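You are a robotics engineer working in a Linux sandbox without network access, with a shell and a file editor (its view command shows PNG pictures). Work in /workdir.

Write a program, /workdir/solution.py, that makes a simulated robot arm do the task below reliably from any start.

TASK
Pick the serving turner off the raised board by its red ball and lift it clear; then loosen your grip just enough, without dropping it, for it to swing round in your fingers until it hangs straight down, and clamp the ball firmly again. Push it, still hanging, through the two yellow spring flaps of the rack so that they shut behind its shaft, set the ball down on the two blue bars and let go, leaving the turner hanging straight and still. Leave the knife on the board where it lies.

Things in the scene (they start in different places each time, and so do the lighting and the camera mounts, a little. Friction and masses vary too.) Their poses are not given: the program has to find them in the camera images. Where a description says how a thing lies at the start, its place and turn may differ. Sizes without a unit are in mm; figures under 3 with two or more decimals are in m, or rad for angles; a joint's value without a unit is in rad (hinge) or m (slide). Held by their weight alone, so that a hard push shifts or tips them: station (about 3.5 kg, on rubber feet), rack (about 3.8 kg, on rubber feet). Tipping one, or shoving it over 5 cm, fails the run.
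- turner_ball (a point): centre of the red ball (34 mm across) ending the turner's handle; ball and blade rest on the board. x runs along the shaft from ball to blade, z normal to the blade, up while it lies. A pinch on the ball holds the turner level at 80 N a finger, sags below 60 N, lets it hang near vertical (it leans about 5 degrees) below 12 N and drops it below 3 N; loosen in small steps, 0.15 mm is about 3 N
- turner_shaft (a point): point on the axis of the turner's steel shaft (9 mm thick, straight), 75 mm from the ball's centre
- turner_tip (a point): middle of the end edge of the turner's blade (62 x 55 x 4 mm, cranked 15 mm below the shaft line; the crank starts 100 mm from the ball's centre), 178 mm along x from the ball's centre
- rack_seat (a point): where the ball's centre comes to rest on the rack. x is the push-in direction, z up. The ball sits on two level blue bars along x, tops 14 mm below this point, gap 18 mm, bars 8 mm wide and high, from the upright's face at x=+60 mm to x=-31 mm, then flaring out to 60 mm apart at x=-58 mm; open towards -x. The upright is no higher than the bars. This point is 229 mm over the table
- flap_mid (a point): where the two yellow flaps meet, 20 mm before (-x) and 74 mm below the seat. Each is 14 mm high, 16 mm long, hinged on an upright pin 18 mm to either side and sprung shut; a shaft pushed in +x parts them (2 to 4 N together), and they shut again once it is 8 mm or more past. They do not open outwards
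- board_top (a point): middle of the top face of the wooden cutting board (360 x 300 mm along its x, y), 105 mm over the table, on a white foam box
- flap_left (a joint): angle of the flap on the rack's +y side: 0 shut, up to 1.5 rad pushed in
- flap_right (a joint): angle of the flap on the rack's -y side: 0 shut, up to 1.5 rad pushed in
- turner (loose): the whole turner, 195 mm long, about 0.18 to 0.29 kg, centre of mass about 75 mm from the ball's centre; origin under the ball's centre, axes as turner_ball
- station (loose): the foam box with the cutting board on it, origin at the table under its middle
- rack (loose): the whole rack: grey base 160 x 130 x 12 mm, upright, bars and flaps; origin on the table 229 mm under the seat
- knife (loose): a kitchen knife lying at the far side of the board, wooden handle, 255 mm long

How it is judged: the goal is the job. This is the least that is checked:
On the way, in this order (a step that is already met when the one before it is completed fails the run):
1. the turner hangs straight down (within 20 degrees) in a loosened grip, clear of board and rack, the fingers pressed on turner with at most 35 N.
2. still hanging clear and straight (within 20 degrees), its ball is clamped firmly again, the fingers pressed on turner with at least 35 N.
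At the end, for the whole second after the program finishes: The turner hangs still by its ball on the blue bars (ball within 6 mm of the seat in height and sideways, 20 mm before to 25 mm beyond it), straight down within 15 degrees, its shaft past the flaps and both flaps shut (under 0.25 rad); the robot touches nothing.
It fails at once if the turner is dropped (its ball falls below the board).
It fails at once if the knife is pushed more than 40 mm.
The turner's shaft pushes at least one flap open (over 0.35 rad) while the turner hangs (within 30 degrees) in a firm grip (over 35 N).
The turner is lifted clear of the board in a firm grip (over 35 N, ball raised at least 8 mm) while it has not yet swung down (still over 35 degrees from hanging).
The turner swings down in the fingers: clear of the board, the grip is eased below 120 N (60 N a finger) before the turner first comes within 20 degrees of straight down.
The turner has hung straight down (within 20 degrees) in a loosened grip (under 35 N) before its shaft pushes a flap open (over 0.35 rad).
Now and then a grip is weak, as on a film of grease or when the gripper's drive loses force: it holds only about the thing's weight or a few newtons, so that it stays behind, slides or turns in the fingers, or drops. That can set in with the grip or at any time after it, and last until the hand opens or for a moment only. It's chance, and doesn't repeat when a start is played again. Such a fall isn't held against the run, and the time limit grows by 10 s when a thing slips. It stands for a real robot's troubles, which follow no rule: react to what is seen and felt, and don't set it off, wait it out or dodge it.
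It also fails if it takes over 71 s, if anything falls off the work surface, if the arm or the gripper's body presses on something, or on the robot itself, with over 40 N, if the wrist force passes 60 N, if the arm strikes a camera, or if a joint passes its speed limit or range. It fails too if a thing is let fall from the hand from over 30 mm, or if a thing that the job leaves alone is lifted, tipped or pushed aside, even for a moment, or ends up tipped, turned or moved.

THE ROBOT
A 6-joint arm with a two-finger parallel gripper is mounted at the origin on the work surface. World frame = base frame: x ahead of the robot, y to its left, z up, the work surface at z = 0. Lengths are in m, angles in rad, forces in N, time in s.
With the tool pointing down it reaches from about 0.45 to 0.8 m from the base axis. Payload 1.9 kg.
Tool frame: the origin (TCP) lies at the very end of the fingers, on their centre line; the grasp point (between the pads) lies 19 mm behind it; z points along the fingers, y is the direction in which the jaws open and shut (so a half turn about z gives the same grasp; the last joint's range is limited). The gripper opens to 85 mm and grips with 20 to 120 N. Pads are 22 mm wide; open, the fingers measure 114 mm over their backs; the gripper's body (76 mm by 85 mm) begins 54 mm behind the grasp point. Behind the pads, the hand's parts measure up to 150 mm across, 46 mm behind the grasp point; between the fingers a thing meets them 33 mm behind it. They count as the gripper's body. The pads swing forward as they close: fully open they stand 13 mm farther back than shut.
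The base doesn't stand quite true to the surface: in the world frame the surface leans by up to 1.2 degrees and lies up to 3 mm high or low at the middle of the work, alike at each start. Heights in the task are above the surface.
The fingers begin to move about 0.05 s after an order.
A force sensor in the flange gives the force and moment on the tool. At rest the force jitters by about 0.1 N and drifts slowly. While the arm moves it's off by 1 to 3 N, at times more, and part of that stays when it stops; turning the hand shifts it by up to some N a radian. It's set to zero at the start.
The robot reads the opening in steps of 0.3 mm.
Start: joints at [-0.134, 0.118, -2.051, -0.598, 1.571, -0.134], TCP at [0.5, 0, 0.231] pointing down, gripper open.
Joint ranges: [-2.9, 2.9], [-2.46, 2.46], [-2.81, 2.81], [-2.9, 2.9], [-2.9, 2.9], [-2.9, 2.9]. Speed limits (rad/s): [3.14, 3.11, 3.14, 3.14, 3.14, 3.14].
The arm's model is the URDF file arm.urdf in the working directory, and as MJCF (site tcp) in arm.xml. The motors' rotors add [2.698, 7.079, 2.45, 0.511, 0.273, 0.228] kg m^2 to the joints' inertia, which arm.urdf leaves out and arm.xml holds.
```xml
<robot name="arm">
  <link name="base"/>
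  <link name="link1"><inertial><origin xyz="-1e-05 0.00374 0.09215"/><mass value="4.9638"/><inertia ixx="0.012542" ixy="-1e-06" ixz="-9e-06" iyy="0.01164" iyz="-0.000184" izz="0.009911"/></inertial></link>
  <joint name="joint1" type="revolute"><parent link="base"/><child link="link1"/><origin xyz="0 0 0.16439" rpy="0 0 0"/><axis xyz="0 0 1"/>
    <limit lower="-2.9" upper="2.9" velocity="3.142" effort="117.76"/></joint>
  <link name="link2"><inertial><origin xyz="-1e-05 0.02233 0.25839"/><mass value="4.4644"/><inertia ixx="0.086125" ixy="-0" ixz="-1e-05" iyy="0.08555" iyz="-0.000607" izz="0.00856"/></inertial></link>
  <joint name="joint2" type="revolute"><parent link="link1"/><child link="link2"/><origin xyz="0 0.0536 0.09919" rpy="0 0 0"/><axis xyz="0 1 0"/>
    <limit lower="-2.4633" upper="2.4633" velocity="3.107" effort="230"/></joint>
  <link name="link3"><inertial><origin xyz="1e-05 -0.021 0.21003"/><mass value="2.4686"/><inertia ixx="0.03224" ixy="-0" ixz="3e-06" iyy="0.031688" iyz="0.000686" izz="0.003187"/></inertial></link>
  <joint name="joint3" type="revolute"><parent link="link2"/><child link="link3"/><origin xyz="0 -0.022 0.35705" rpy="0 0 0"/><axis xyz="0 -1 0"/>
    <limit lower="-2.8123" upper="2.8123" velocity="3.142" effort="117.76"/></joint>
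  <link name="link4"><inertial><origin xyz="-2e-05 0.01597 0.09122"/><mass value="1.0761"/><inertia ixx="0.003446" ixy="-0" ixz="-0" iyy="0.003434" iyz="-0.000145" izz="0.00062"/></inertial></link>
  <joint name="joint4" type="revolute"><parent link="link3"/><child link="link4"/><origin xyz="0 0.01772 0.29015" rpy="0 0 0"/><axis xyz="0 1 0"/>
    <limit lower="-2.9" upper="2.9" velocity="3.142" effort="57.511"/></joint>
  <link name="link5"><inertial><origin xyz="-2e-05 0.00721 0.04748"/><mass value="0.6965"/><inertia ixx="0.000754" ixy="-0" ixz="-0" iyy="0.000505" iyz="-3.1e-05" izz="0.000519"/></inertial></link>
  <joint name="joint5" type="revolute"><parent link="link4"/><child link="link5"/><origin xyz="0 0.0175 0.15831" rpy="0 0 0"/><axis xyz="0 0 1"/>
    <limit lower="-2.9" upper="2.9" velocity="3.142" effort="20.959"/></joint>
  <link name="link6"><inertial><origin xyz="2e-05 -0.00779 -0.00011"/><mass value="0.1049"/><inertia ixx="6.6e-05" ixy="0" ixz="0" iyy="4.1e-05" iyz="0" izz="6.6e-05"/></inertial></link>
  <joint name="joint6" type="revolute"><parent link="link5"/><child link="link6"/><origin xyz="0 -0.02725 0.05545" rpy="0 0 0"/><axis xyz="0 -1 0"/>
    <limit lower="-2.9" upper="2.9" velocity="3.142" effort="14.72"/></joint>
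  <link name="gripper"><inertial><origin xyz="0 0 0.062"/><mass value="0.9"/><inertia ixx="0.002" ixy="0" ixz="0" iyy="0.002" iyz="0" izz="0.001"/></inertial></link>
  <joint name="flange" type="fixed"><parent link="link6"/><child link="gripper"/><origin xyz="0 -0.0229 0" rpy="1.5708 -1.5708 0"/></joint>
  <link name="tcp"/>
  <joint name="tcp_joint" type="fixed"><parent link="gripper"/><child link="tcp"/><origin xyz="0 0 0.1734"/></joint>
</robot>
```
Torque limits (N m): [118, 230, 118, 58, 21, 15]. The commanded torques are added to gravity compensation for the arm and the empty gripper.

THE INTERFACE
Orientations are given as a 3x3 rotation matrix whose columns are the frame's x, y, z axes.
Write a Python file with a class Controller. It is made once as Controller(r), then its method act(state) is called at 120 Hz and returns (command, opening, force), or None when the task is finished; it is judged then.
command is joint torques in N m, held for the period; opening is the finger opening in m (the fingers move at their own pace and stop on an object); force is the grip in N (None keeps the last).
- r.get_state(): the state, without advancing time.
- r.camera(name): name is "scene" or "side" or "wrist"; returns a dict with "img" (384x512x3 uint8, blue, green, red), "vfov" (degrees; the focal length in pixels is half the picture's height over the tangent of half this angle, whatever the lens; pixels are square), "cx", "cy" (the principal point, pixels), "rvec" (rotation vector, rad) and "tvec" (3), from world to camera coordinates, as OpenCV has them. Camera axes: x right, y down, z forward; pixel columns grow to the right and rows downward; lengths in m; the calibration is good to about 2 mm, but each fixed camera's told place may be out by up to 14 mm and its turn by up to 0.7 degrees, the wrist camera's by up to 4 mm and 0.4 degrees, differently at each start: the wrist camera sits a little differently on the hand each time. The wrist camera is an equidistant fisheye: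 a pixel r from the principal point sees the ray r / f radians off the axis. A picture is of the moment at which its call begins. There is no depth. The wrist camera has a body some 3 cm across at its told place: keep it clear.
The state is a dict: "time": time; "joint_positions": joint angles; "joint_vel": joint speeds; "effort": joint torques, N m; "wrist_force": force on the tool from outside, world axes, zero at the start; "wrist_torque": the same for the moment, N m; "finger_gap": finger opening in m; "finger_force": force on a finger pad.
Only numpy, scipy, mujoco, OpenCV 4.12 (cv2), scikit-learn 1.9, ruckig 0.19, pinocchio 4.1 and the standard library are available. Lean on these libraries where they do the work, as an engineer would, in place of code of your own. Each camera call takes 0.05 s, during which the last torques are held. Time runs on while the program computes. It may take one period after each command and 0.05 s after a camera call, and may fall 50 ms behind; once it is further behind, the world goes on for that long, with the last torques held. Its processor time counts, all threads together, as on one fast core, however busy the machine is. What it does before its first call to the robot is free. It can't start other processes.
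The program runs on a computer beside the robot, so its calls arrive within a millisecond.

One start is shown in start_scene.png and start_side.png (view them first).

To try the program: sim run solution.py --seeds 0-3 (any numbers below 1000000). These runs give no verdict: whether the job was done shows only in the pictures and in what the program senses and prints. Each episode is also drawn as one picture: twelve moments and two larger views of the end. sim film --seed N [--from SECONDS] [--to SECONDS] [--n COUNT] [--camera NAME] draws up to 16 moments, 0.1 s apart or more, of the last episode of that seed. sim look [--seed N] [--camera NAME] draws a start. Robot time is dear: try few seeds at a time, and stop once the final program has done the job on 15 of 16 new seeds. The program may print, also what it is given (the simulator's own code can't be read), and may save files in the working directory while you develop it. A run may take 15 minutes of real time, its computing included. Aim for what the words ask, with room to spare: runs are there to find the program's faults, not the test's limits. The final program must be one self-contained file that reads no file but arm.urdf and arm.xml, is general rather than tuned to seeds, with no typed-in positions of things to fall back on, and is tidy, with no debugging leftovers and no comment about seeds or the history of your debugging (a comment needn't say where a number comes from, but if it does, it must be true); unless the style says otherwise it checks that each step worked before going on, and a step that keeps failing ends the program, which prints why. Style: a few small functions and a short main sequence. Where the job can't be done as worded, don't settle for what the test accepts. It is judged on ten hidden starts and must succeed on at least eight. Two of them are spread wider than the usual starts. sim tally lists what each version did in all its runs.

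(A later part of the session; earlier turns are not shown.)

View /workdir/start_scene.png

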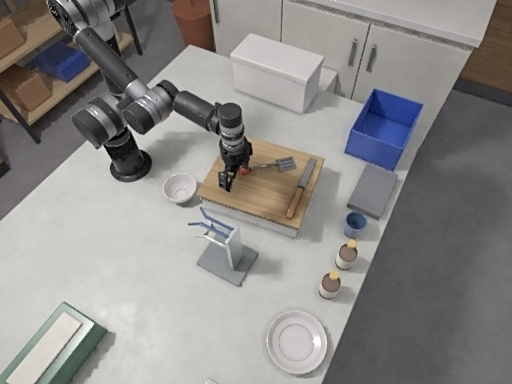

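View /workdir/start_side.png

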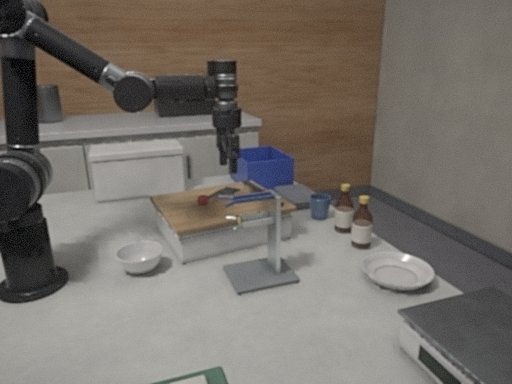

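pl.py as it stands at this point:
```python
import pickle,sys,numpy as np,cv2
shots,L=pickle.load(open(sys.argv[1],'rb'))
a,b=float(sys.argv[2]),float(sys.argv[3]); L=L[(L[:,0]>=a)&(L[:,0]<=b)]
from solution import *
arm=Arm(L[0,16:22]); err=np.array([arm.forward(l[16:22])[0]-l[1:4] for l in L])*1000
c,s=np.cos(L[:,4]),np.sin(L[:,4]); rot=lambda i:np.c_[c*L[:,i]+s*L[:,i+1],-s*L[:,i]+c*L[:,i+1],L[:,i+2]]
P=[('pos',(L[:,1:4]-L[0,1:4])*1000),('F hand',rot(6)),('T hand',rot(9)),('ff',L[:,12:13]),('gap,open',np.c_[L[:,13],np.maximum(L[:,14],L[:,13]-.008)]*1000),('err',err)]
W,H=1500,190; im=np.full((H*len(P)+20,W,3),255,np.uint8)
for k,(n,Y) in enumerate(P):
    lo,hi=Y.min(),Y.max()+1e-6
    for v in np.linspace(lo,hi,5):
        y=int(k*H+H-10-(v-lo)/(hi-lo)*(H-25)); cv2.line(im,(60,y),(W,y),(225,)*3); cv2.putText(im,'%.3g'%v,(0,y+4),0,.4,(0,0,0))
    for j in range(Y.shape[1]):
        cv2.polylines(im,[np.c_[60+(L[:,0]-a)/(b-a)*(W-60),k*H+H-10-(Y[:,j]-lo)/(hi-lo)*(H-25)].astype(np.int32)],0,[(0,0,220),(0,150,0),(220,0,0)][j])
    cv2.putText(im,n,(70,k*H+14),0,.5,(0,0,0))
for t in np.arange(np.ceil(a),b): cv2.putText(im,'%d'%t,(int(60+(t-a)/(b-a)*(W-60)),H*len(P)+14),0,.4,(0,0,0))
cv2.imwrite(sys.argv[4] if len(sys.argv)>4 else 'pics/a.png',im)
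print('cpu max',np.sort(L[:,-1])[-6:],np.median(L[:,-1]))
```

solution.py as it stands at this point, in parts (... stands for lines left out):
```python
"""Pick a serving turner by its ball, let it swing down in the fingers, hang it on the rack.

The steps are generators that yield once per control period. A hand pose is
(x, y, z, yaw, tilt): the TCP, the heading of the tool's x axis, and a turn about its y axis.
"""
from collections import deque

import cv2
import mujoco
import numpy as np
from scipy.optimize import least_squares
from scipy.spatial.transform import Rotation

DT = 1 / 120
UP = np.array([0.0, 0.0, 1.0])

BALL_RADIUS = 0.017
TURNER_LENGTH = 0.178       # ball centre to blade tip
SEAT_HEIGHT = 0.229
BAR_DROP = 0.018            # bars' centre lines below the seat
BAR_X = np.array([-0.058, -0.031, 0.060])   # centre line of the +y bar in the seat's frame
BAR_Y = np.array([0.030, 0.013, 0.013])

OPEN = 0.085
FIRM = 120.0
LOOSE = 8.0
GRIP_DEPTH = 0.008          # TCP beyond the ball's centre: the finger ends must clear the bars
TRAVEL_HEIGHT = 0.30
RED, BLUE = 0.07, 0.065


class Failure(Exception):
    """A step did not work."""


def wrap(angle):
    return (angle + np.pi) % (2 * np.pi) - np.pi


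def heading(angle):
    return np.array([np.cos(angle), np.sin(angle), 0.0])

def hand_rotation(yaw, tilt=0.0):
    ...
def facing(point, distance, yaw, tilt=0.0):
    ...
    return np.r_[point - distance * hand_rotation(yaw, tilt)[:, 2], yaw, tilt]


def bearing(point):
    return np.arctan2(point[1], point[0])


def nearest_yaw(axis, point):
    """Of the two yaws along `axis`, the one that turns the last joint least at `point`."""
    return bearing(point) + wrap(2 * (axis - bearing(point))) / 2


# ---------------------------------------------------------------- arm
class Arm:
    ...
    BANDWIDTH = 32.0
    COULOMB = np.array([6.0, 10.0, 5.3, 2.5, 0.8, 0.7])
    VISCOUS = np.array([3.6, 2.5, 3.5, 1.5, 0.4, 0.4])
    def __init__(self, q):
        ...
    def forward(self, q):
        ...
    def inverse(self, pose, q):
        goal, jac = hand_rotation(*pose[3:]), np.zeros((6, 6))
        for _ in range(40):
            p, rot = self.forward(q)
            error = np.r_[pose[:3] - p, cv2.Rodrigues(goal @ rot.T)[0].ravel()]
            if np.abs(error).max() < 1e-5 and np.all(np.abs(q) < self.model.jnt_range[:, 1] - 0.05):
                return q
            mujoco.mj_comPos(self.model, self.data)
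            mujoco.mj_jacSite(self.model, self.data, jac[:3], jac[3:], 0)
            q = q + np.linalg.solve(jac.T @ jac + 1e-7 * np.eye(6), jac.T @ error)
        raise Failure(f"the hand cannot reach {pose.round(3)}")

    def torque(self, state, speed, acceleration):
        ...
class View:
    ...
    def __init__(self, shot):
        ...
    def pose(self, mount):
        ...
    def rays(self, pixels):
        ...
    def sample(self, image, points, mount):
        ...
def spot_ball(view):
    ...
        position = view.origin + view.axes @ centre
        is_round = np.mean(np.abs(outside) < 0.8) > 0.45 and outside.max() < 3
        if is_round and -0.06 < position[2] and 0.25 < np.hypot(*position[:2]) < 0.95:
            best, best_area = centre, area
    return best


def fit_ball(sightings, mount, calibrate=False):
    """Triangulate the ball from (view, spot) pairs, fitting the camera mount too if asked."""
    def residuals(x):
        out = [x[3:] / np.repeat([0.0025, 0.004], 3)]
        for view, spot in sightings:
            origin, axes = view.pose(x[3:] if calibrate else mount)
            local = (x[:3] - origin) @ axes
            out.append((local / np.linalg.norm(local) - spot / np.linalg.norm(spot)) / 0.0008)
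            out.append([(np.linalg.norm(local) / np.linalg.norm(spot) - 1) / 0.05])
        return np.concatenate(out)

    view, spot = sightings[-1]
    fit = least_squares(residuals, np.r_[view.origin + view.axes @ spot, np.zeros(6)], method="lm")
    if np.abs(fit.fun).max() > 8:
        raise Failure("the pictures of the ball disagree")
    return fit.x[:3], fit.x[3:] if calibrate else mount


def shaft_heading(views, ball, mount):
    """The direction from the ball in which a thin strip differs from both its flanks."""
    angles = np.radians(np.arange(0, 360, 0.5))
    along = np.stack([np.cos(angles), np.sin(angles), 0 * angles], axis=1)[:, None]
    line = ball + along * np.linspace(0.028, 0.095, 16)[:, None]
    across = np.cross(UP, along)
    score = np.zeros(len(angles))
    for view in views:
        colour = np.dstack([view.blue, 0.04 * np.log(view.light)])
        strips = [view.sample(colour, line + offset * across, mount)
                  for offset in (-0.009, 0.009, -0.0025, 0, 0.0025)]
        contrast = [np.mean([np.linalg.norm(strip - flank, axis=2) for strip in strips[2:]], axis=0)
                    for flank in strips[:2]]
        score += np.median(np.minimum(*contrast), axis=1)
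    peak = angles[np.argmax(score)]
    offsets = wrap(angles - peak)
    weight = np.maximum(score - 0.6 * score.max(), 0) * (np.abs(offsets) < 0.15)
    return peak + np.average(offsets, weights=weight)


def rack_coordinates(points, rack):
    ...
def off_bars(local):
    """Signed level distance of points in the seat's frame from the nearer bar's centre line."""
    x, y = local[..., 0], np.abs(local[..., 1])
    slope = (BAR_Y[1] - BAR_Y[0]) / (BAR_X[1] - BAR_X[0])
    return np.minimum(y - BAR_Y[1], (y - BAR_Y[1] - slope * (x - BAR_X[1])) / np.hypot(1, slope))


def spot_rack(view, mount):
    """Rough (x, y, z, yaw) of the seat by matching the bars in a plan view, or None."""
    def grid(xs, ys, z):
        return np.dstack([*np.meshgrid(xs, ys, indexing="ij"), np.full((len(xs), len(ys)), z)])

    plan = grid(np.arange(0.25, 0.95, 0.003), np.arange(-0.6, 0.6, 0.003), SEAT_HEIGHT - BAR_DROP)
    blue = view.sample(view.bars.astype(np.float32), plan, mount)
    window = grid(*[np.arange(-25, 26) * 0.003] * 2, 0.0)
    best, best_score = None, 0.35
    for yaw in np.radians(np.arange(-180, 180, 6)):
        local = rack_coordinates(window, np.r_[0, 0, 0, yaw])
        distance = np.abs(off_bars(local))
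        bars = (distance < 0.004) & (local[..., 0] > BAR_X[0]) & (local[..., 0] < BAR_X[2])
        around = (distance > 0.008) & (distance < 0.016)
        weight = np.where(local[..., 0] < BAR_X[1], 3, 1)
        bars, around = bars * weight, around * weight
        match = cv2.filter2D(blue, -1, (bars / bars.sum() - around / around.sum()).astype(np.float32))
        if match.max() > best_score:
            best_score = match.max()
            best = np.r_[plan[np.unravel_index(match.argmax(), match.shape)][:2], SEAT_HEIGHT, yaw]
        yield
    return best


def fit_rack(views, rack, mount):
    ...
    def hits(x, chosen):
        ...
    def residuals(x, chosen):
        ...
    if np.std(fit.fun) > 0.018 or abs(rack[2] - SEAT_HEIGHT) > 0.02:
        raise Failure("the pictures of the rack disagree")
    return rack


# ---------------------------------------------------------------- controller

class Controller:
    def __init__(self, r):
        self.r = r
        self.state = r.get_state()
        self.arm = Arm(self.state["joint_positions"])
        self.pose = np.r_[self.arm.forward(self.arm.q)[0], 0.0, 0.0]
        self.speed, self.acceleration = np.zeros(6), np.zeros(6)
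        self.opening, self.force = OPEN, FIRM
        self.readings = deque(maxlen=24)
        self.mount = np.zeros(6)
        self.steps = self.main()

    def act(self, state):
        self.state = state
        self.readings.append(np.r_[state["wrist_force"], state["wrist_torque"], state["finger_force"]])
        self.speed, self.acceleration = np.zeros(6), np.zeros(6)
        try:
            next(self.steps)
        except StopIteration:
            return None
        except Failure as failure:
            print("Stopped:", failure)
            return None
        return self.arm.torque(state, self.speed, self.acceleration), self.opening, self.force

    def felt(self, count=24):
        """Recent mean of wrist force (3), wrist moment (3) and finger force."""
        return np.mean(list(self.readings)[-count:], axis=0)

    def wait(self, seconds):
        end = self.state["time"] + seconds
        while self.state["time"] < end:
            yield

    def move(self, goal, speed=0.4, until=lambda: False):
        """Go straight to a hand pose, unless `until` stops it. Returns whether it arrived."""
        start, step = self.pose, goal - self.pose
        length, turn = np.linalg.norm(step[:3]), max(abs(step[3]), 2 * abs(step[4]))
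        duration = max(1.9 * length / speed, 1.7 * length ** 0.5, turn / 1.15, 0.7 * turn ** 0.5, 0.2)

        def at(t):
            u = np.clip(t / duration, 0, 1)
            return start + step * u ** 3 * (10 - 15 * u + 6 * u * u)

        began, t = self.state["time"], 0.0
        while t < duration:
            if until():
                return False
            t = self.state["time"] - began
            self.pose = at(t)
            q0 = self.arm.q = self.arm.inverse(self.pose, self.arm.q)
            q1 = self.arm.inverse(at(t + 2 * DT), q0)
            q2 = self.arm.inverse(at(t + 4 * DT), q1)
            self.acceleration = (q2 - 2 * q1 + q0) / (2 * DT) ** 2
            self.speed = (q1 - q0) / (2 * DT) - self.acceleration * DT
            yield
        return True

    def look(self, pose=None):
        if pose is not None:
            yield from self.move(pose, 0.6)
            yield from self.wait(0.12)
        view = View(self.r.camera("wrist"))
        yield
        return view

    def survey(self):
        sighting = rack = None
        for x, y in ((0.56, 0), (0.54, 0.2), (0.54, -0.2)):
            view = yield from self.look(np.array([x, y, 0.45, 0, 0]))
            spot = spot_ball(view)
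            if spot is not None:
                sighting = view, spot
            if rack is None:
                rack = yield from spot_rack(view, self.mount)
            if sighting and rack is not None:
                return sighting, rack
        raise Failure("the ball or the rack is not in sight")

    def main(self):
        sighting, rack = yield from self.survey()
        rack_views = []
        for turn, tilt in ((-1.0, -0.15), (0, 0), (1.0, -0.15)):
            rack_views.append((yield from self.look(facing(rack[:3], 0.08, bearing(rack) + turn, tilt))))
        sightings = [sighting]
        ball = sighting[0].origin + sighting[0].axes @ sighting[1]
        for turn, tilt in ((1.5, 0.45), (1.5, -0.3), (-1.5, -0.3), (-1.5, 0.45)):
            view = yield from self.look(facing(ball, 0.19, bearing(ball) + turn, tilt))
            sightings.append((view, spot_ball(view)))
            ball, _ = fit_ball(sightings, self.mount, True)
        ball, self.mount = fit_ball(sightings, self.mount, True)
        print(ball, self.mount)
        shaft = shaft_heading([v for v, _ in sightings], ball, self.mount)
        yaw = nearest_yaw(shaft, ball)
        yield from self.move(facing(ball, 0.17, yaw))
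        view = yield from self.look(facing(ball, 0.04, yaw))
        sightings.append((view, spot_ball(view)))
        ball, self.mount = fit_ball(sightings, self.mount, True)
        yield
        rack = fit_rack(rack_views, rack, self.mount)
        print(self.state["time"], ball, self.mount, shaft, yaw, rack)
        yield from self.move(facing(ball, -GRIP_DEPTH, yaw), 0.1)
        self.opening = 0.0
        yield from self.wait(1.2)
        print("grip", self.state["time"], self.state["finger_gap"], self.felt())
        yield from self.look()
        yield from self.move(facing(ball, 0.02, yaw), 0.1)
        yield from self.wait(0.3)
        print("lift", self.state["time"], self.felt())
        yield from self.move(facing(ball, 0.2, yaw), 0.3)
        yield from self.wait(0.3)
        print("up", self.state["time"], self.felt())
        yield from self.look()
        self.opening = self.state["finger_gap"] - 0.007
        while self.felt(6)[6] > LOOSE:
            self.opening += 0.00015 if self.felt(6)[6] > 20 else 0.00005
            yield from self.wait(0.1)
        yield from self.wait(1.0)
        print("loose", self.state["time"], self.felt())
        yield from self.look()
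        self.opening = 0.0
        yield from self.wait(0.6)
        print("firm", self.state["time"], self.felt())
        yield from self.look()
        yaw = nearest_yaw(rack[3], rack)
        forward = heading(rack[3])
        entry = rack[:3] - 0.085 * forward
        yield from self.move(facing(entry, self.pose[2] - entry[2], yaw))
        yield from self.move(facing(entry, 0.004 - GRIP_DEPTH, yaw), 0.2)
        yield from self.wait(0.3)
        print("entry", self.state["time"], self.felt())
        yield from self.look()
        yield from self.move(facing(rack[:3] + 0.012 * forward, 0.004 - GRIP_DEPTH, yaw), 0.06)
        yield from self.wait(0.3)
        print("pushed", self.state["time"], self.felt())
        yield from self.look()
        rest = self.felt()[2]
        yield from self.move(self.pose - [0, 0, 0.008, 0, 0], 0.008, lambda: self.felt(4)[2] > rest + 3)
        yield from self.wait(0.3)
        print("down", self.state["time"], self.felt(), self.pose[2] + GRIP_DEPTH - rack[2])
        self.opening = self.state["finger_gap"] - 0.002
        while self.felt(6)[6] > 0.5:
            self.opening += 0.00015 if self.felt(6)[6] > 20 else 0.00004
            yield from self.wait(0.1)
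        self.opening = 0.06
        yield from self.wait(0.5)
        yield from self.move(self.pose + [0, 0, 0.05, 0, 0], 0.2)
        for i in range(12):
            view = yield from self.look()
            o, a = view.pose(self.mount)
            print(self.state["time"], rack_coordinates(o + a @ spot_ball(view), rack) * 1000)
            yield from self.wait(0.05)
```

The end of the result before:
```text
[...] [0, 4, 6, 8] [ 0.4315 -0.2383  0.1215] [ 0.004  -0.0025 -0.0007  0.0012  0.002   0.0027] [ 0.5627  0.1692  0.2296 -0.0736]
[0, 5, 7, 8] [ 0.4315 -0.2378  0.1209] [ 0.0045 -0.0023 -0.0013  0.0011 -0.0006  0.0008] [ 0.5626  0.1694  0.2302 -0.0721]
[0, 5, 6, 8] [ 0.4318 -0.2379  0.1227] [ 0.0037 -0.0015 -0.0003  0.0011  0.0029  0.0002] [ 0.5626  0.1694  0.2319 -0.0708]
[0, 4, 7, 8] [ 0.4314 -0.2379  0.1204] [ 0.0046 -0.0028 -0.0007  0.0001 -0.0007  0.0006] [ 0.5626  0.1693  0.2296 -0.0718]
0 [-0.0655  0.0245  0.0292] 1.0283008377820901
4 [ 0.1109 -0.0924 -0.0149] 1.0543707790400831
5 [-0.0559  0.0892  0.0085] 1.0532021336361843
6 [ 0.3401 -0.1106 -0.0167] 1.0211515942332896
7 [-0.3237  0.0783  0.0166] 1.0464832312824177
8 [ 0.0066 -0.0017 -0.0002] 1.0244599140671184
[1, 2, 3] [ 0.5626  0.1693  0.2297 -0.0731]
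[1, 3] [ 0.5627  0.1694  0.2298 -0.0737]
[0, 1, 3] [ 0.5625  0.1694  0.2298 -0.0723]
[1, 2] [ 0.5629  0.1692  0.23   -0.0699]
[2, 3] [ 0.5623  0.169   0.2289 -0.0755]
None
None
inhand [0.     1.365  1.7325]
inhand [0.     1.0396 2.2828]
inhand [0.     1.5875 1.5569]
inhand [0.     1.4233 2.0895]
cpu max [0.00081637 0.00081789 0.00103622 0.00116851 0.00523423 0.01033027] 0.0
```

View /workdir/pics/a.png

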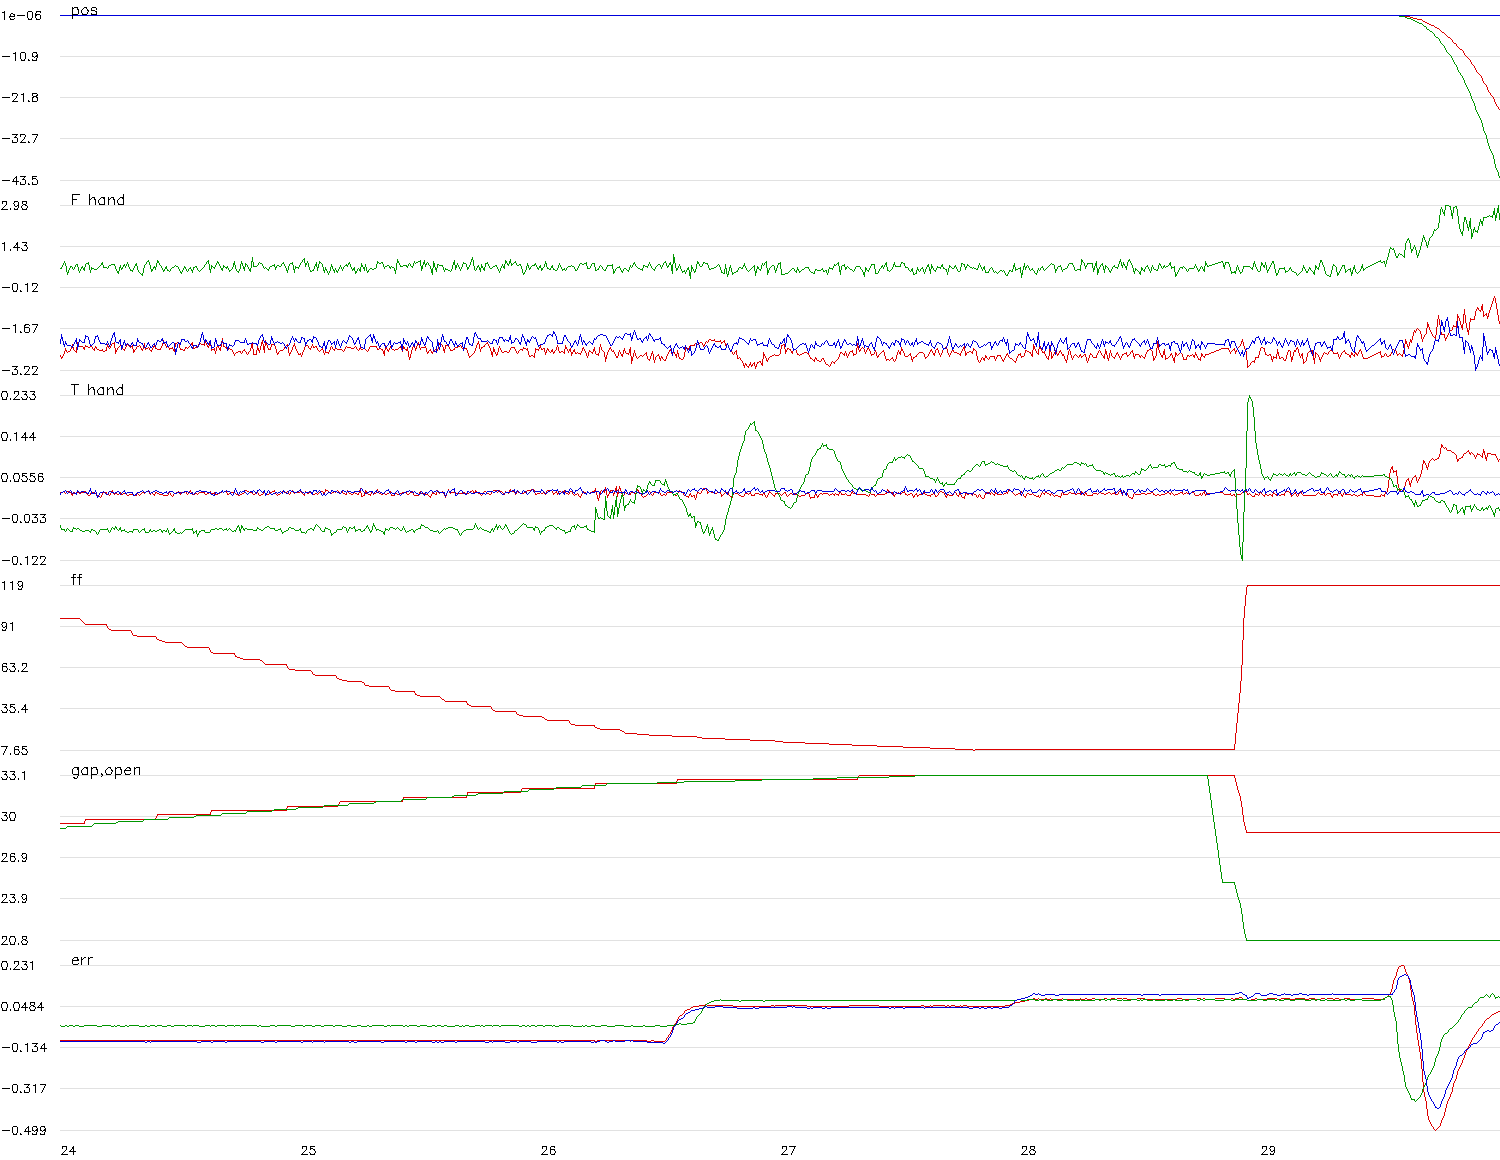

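```bash
cd /workdir; python3 - <<'EOF'
s=open('solution.py').read()
head,rest=s.split("BALL_RADIUS = 0.017",1)
rest=rest[rest.index("class Failure"):]
consts='''BALL_RADIUS = 0.017
LYING_HEIGHT = 0.122        # of the ball's centre on the board
SEAT_HEIGHT = 0.229
BAR_DROP = 0.018            # bars' centre lines below the seat
BAR_X = np.array([-0.058, -0.031, 0.060])   # centre line of the +y bar in the seat's frame
BAR_Y = np.array([0.030, 0.013, 0.013])
RED, BLUE = 0.07, 0.065     # least colour contrast of ball and bars

WIDE, AJAR = 0.085, 0.052   # finger openings
FIRM, LOOSE = 120.0, 9.0    # N a finger
GRIP_DEPTH = 0.010          # TCP beyond the ball's centre: the finger ends must clear the bars
VIEW_HEIGHT = 0.31          # the empty hand clears the rack
SWING_HEIGHT = 0.315        # the hanging blade clears the board
CARRY_HEIGHT = 0.43         # the hanging blade clears the rack
HOVER = 0.008               # ball over its resting height during the push
ENTRY, BEFORE_FLAPS, PAST_FLAPS, REST = -0.095, -0.025, 0.018, 0.004    # ball along the rack
ATTEMPTS = 4


'''
s=head.replace("from collections import deque\n\n","")+consts+rest
s=s.replace('''            q = q + np.linalg.solve(jac.T @ jac + 1e-7 * np.eye(6), jac.T @ error)
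''','''            step = np.linalg.solve(jac.T @ jac + 1e-7 * np.eye(6), jac.T @ error)
            q = q + step / max(1, np.abs(step).max() / 0.3)
''')
a=s.index("def fit_ball"); b=s.index("def shaft_heading")
s=s[:a]+'''def fit_ball(sightings):
    """The ball's position and the camera mount that best explain the (view, spot) pairs."""
    def residuals(x):
        out = [x[3:] / np.repeat([0.0025, 0.004], 3)]
        for view, spot in sightings:
            origin, axes = view.pose(x[3:])
            local = (x[:3] - origin) @ axes
            out.append((local / np.linalg.norm(local) - spot / np.linalg.norm(spot)) / 0.0008)
            out.append([(np.linalg.norm(local) / np.linalg.norm(spot) - 1) / 0.08])
        return np.concatenate(out)

    view, spot = sightings[-1]
    fit = least_squares(residuals, np.r_[view.origin + view.axes @ spot, np.zeros(6)], method="lm")
    if np.abs(fit.fun).max() > 12:
        raise Failure("the pictures of the ball disagree")
    return fit.x[:3], fit.x[3:]


'''+s[b:]
s=s.replace("def spot_rack(view, mount):","def spot_rack(view):").replace("plan, mount)","plan, np.zeros(6))")
s=s.replace('''def nearest_yaw(axis''','''def over_rack(rack, along, lift):
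    """The hand pose that holds the ball `along` the bars from the seat and `lift` above it."""
    ball = rack[:3] + along * heading(rack[3])
    return facing(ball, lift - GRIP_DEPTH, nearest_yaw(rack[3], rack))


def nearest_yaw(axis''')
s=s[:s.index("class Controller")]+'''class Controller:
    def __init__(self, r):
        self.r = r
        self.state = r.get_state()
        self.arm = Arm(self.state["joint_positions"])
        self.pose = np.r_[self.arm.forward(self.arm.q)[0], 0.0, 0.0]
        self.speed, self.acceleration = np.zeros(6), np.zeros(6)
        self.opening = WIDE
        self.forces, self.moments, self.squeezes = [], [], []
        self.mount = np.zeros(6)
        self.flaps_felt = False
        self.steps = self.main()

    def act(self, state):
        self.state = state
        self.forces.append(state["wrist_force"])
        self.moments.append(heading(self.pose[3] + np.pi / 2) @ state["wrist_torque"])
        self.squeezes.append(state["finger_force"])
        self.speed, self.acceleration = np.zeros(6), np.zeros(6)
        try:
            next(self.steps)
        except StopIteration:
            return None
        return self.arm.torque(state, self.speed, self.acceleration), self.opening, FIRM

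    # ------------------------------------------------------------ senses

    def moment(self):
        """The wrist moment about the jaw axis, which tells how the turner lies and what it meets."""
        return np.mean(self.moments[-20:])

    def squeeze(self):
        return np.mean(self.squeezes[-4:])

    def holding(self):
        return self.opening < 0.036 and 0.025 < self.state["finger_gap"] < 0.036

    def check_holding(self):
        if not self.holding():
            raise Failure("the ball slipped out of the fingers")

    def touch(self, limit):
        """A test of whether the wrist force has since changed by more than `limit`."""
        before = np.mean(self.forces[-12:], axis=0)
        return lambda: np.linalg.norm(np.mean(self.forces[-3:], axis=0) - before) > limit

    def look(self, pose=None):
        if pose is not None:
            yield from self.move(pose, 0.6)
            yield from self.wait(0.12)
        view = View(self.r.camera("wrist"))
        yield
        return view

    # ------------------------------------------------------------ motions

    def wait(self, seconds, until=lambda: False):
        end = self.state["time"] + seconds
        while self.state["time"] < end and not until():
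            yield

    def move(self, goal, speed=0.35, until=lambda: False):
        """Go straight to a hand pose, unless `until` stops it. Returns whether it arrived."""
        start, step = self.pose, goal - self.pose
        q = self.arm.q
        for u in (0.25, 0.5, 0.75, 1):
            q = self.arm.inverse(start + u * step, q)
        length, turn = np.linalg.norm(step[:3]), np.abs(q - self.arm.q).max()
        duration = max(1.9 * length / speed, 1.7 * length ** 0.5, turn / 1.15, 0.9 * turn ** 0.5, 0.2)

        def at(t):
            u = min(t / duration, 1)
            return start + step * u ** 3 * (10 - 15 * u + 6 * u * u)

        began, t = self.state["time"], 0.0
        while t < duration:
            if until():
                return False
            t = self.state["time"] - began
            self.pose = at(t)
            q0 = self.arm.q = self.arm.inverse(self.pose, self.arm.q)
            q1 = self.arm.inverse(at(t + 2 * DT), q0)
            q2 = self.arm.inverse(at(t + 4 * DT), q1)
            self.acceleration = (q2 - 2 * q1 + q0) / (2 * DT) ** 2
            self.speed = (q1 - q0) / (2 * DT) - self.acceleration * DT
            yield
        return True

    def approach(self, goal, speed):
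        """Move without turning the hand, and give up on meeting anything."""
        if not (yield from self.move(goal, speed, self.touch(12))):
            raise Failure("the hand met an obstacle")

    def rise(self, height):
        """Go up to at least `height`, drawing in where the arm would be stretched out."""
        if self.pose[2] < height - 0.001:
            inward = min(1, 0.70 / np.hypot(*self.pose[:2]))
            yield from self.move(np.r_[self.pose[:2] * inward, height, self.pose[3], 0])

    def clamp(self):
        self.opening = 0.0
        yield from self.wait(0.8, lambda: self.squeeze() > 0.8 * FIRM)

    def loosen(self, force):
        """Open ever more slowly until a finger presses with `force`."""
        self.opening = max(self.opening, self.state["finger_gap"] - 0.0003)
        while self.squeeze() > force:
            self.opening += max(5e-5 * self.squeeze(), 4e-4) * DT
            yield

    def let_go(self):
        """Release slowly, so that the pads' friction stills the turner."""
        yield from self.loosen(0.5)
        self.opening = AJAR
        yield from self.wait(0.4)

    # ------------------------------------------------------------ steps

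    def survey(self):
        """Find ball and rack from high up. Returns a sighting of the ball and a rough rack pose."""
        sighting = rack = None
        for x, y in ((0.56, 0), (0.54, 0.2), (0.54, -0.2), (0.66, 0)):
            view = yield from self.look(np.array([x, y, 0.45, 0, 0]))
            spot = spot_ball(view)
            if spot is not None:
                sighting = view, spot
            if rack is None:
                rack = yield from spot_rack(view)
            if sighting and rack is not None:
                return sighting, rack
        raise Failure("the ball is not in sight" if sighting is None else "the rack is not in sight")

    def sight_ball(self, sightings, pose):
        """Add a view of the ball from `pose`, and fit ball and camera mount anew."""
        view = yield from self.look(pose)
        spot = spot_ball(view)
        if spot is not None:
            sightings.append((view, spot))
        ball, self.mount = fit_ball(sightings)
        return ball

    def locate(self):
        """Measure ball and rack from several sides, and end just over the ball, turned to grip it."""
        self.opening = WIDE
        sighting, rack = yield from self.survey()
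        rack_views = []
        for turn in (-1, 1):
            rack_views.append((yield from self.look(facing(rack[:3], 0.08, bearing(rack) + turn, -0.15))))
        sightings = [sighting]
        ball, _ = fit_ball(sightings)
        for turn, tilt in ((1.4, -0.3), (1.4, 0.45), (-1.4, 0.45)):
            distance = (VIEW_HEIGHT - ball[2]) / np.cos(tilt)
            ball = yield from self.sight_ball(sightings, facing(ball, distance, bearing(ball) + turn, tilt))
        if len(sightings) < 3:
            raise Failure("the ball is seen from too few sides")
        hanging = ball[2] > SEAT_HEIGHT - 0.02
        if hanging:
            axis = fit_rack(rack_views, rack, self.mount)[3]
        else:
            axis = shaft_heading([view for view, _ in sightings], ball, self.mount)
        yaw = nearest_yaw(axis, ball)
        yield from self.move(facing(ball, VIEW_HEIGHT - ball[2], yaw), 0.6)
        yield from self.approach(facing(ball, 0.045, yaw), 0.25)
        yield from self.wait(0.12)
        ball = yield from self.sight_ball(sightings, None)
        return ball, None if hanging else axis, fit_rack(rack_views, rack, self.mount)

    def grip(self, ball):
        """Clamp the ball. Returns the wrist moment of the empty hand."""
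        self.opening = AJAR
        yield from self.approach(facing(ball, -GRIP_DEPTH, self.pose[3]), 0.1)
        yield from self.wait(0.2)
        empty = self.moment()
        yield from self.clamp()
        return empty

    def lift(self, empty):
        """Lift in two stages; if the turner does not come up level, put it back."""
        start = self.pose
        for height in (0.025, 0.09):
            yield from self.move(start + [0, 0, height, 0, 0], 0.2)
            yield from self.wait(0.25)
            self.check_holding()
            if abs(self.moment() - empty) < 0.07 or self.squeeze() < 0.5 * FIRM:
                yield from self.move(start, 0.08, self.touch(8))
                yield from self.let_go()
                raise Failure("the grip did not hold the turner level")

    def swing(self, shaft, rack, empty):
        """Over the middle of where it lay, loosen the grip until the turner hangs, then clamp it."""
        level = abs(self.moment() - empty)
        place = self.pose[:2] + 0.06 * heading(shaft)[:2]
        near_rack = np.linalg.norm(place - rack[:2]) < 0.24
        yield from self.rise(SWING_HEIGHT - 0.10)
        yield from self.move(np.r_[place, (CARRY_HEIGHT if near_rack else SWING_HEIGHT) - GRIP_DEPTH, self.pose[3:]])
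        for force in LOOSE * np.array([1, 0.85, 0.7]):
            yield from self.loosen(force)
            yield from self.wait(1.0)
            self.check_holding()
            if self.squeeze() < 1.4 * LOOSE and abs(self.moment() - empty) < 0.28 * level:
                yield from self.clamp()
                yield from self.wait(0.3)
                return
        raise Failure("the turner does not swing down")

    def carry(self, rack):
        """Bring the hanging turner before the rack. Returns the wrist moment there."""
        yield from self.rise(CARRY_HEIGHT - GRIP_DEPTH)
        self.check_holding()
        yield from self.move(over_rack(rack, ENTRY, CARRY_HEIGHT - SEAT_HEIGHT))
        self.check_holding()
        yield from self.approach(over_rack(rack, ENTRY, HOVER), 0.22)
        yield from self.wait(0.3)
        self.check_holding()
        return self.moment()

    def push(self, rack, free):
        """Push through the flaps. Returns whether they were felt and have let the shaft go."""
        if self.squeeze() < 0.5 * FIRM:
            return False
        first = len(self.moments)
        arrived = yield from self.move(over_rack(rack, PAST_FLAPS, HOVER), 0.07, self.touch(12))
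        yield from self.wait(0.3)
        self.flaps_felt |= np.sum(np.abs(np.array(self.moments[first:]) - free) > 0.2) > 10
        return arrived and self.holding() and self.flaps_felt and abs(self.moment() - free) < 0.1

    def set_down(self, rack, along):
        """Lower the ball until the bars are felt, let go and rise clear."""
        yield from self.approach(over_rack(rack, along, HOVER), 0.05)
        yield from self.wait(0.15)
        yield from self.move(over_rack(rack, along, -0.003), 0.012, self.touch(3.5))
        yield from self.let_go()
        yield from self.move(over_rack(rack, along, 0.06), 0.2)
        yield from self.wait(0.2)

    def confirm(self, rack):
        """Watch the ball, which rolls while the turner swings, until it lies still in the seat."""
        places = []
        for _ in range(50):
            view = yield from self.look()
            spot = spot_ball(view)
            if spot is None:
                raise Failure("the ball is not seen on the rack")
            origin, axes = view.pose(self.mount)
            ray = axes @ spot
            reach = (rack[2] - origin[2]) / ray[2]
            places.append(rack_coordinates(origin + reach * ray, rack))
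            if abs(reach - 1) > 0.25 or not -0.014 < places[-1][0] < 0.022 or abs(places[-1][1]) > 0.005:
                raise Failure("the ball is not in the seat")
            if len(places) >= 8 and np.ptp(places[-8:], axis=0).max() < 0.0004:
                return
            yield from self.wait(0.05)
        raise Failure("the turner keeps swinging")

    def attempt(self):
        ball, shaft, rack = yield from self.locate()
        moment = yield from self.grip(ball)
        if shaft is None:
            yield from self.move(self.pose + [0, 0, HOVER, 0, 0])
        else:
            yield from self.lift(moment)
            yield from self.swing(shaft, rack, moment)
            moment = yield from self.carry(rack)
        if not (yield from self.push(rack, moment)):
            yield from self.set_down(rack, BEFORE_FLAPS)
            raise Failure("the shaft did not get through the flaps")
        yield from self.set_down(rack, REST)
        yield from self.confirm(rack)

    def main(self):
        for _ in range(ATTEMPTS):
            try:
                yield from self.attempt()
                print("Done: the turner hangs still on the rack.")
                return
            except Failure as failure:
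                print(f"At {self.state['time']:.1f} s: {failure}.")
            if self.holding():
                break
            self.opening = AJAR
            yield from self.rise(VIEW_HEIGHT)
        print("Stopped: the job is not done.")
'''
open('solution.py','w').write(s)

h=open('hook.py').read()
h=h.replace("s.force,","0,")
h+='''
def _trace(n):
    f = getattr(_Base, n)
    def g(s, *a):
        out = yield from f(s, *a)
        extra = ''
        if n == 'locate': extra = s.mount
        if n == 'push': m = np.array(s.moments[-450:]) - a[1]; extra = 'peak %.2f' % np.abs(m).max()
        if n == 'set_down': extra = 'dz %.1f' % ((min(l[3] for l in s.log[-500:]) + GRIP_DEPTH - a[0][2]) * 1000)
        if n == 'confirm':
            v = View(s.r.shots[-1][1]); o, ax = v.pose(s.mount); ray = ax @ spot_ball(v); extra = rack_coordinates(o + ray * (a[0][2] - o[2]) / ray[2], a[0]) * 1000
        print('%5.1f %s M=%.3f sq=%.0f' % (s.state['time'], n, s.moment(), s.squeeze()), '' if out is None else out, extra)
        return out
    setattr(Controller, n, g)
for _n in 'locate grip lift swing carry push set_down confirm'.split(): _trace(_n)
'''
open('hook.py','w').write(h)
EOF
cat solution.py hook.py > dev.py; sim run dev.py --seeds 0-3
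```

```text
seed 0: ran (38.57 s)
  peaks (forces smoothed over 0.04 s; joint_speed as a share of its limit): {'wrist_N': 11.04, 'joint_speed': 0.68}
  printed:
     12.8 locate M=0.080 sq=0 (array([0.6355, 0.1116, 0.1219]), np.float64(3.3780089547367185), array([ 0.5264, -0.2033,  0.228 ,  0.1891])) [-0.0016 -0.0032  0.0003  0.001   0.0072  0.0038]
     14.2 grip M=0.234 sq=101 0.08473991940199417 
     15.7 lift M=-0.041 sq=119  
     21.4 swing M=0.060 sq=119  
     25.9 carry M=0.053 sq=119 0.05298194213792197 
     29.3 push M=0.061 sq=119 True peak 0.51
     36.5 set_down M=0.067 sq=0  dz 0.8
     37.3 confirm M=0.070 sq=0  [6.857  0.7849 0.    ]
    Done: the turner hangs still on the rack.
    LOG data/r15198389.pkl
seed 1: ran (37.01 s)
  peaks (forces smoothed over 0.04 s; joint_speed as a share of its limit): {'wrist_N': 13.21, 'joint_speed': 0.69}
  printed:
     12.1 locate M=-0.006 sq=0 (array([ 0.4315, -0.2379,  0.1206]), np.float64(1.3479991204750665), array([ 0.5625,  0.1694,  0.2298, -0.0712])) [ 0.0045 -0.0025 -0.0011  0.0005 -0.0005  0.0008]
     13.6 grip M=0.047 sq=99 -0.006547968296086705 
     15.0 lift M=-0.166 sq=119  
     19.8 swing M=-0.027 sq=119  
     24.4 carry M=-0.040 sq=119 -0.03972176682109428 
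     27.8 push M=-0.031 sq=119 True peak 0.48
     34.9 set_down M=0.007 sq=0  dz 6.0
     35.7 confirm M=0.006 sq=0  [ 8.3975 -0.1049  0.    ]
    Done: the turner hangs still on the rack.
    LOG data/r15198412.pkl
seed 2: ran (37.38 s)
  peaks (forces smoothed over 0.04 s; joint_speed as a share of its limit): {'wrist_N': 12.19, 'joint_speed': 0.68}
  printed:
     12.3 locate M=0.007 sq=0 (array([0.5547, 0.1568, 0.123 ]), np.float64(1.986259127716808), array([ 0.5559, -0.2603,  0.2287, -0.3605])) [-0.     -0.0035 -0.0034 -0.      0.0001  0.0002]
     13.8 grip M=0.016 sq=99 0.005142464973813331 
     15.2 lift M=-0.178 sq=119  
     19.7 swing M=-0.013 sq=119  
     24.7 carry M=-0.020 sq=119 -0.02045791130669712 
     28.1 push M=-0.024 sq=119 True peak 0.48
     35.3 set_down M=-0.002 sq=0  dz 1.8
     36.1 confirm M=-0.003 sq=0  [8.0239 0.6155 0.    ]
    Done: the turner hangs still on the rack.
    LOG data/r15197274.pkl
seed 3: ran (39.32 s)
  peaks (forces smoothed over 0.04 s; joint_speed as a share of its limit): {'wrist_N': 13.2, 'joint_speed': 0.69}
  printed:
     13.6 locate M=-0.004 sq=0 (array([ 0.433 , -0.2803,  0.12  ]), np.float64(6.023168158904955), array([ 0.5799,  0.2351,  0.2294, -0.2731])) [ 0.0009 -0.0018  0.0001 -0.0011  0.0022 -0.0009]
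     15.1 grip M=0.231 sq=99 0.002849170914457201 
     16.6 lift M=0.177 sq=119  
     21.1 swing M=0.014 sq=119  
     26.7 carry M=0.011 sq=119 0.011170478179849227 
     30.1 push M=0.011 sq=119 True peak 0.54
     37.2 set_down M=-0.006 sq=0  dz 1.9
     38.0 confirm M=-0.006 sq=0  [1.0724 0.0653 0.    ]
    Done: the turner hangs still on the rack.
    LOG data/r15198363.pkl
seed 0 drawn, picture: /workdir/pics/film_9_0.png
seed 1 drawn, picture: /workdir/pics/film_9_1.png
seed 2 drawn, picture: /workdir/pics/film_9_2.png
seed 3 drawn, picture: /workdir/pics/film_9_3.png
4 run
```

View /workdir/pics/film_9_1.png

```bash
cd /workdir; python3 pl.py data/r15198412.pkl 24 36; python3 pl.py data/r15198389.pkl 12 24 pics/b.png
```

View /workdir/pics/a.png

View /workdir/pics/b.png

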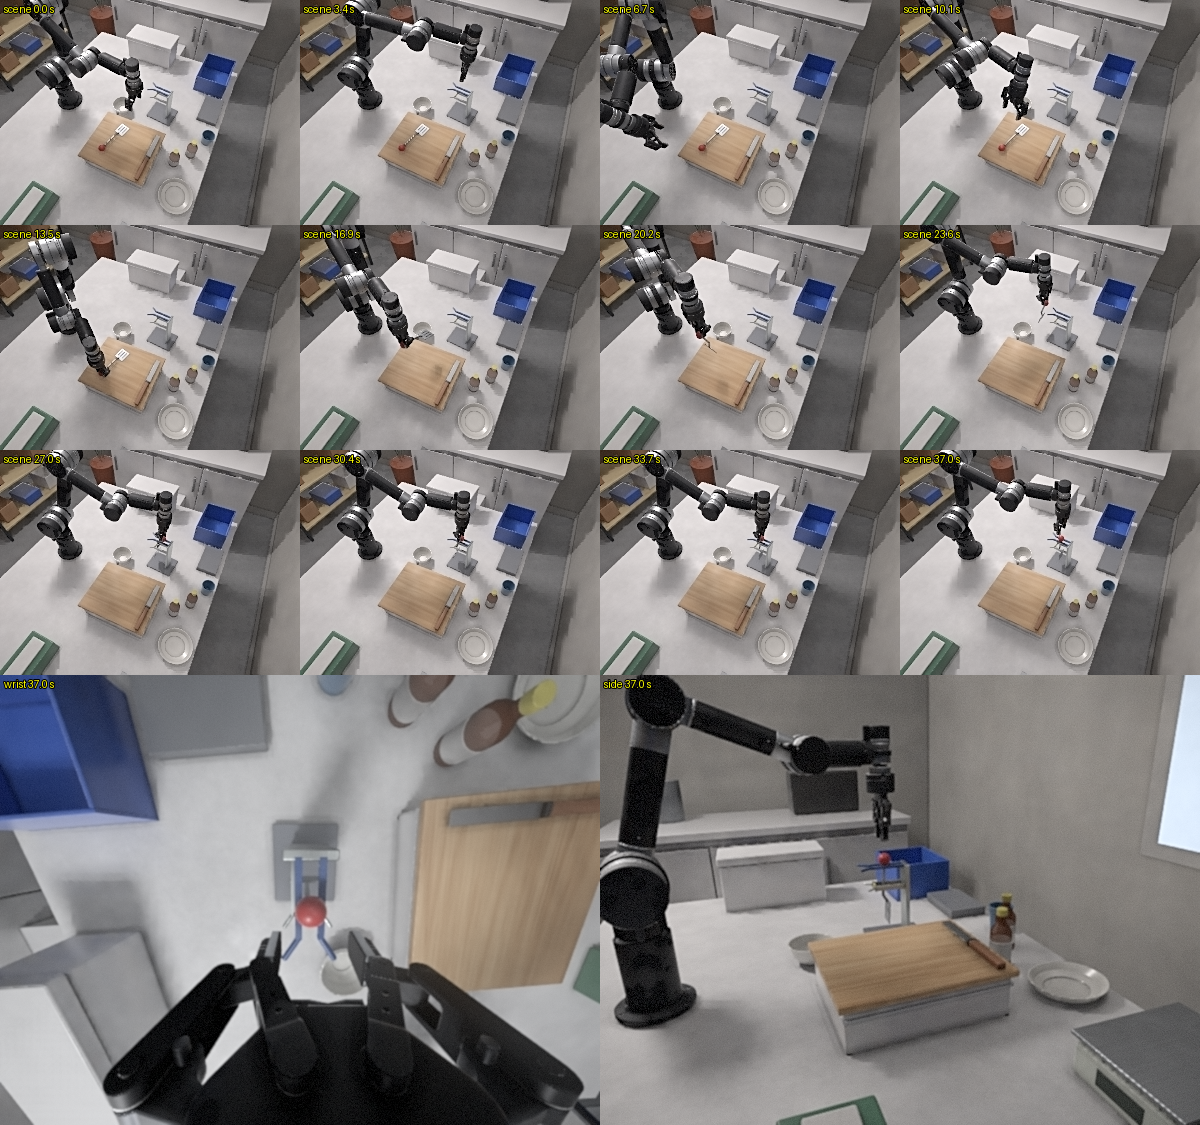

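```text
cpu max [0.00411907 0.00434322 0.00488834 0.00524104 0.00577617 0.00579938] 0.0
cpu max [0.00082063 0.00082781 0.00087678 0.00093419 0.00640067 0.01953212] 0.0
```

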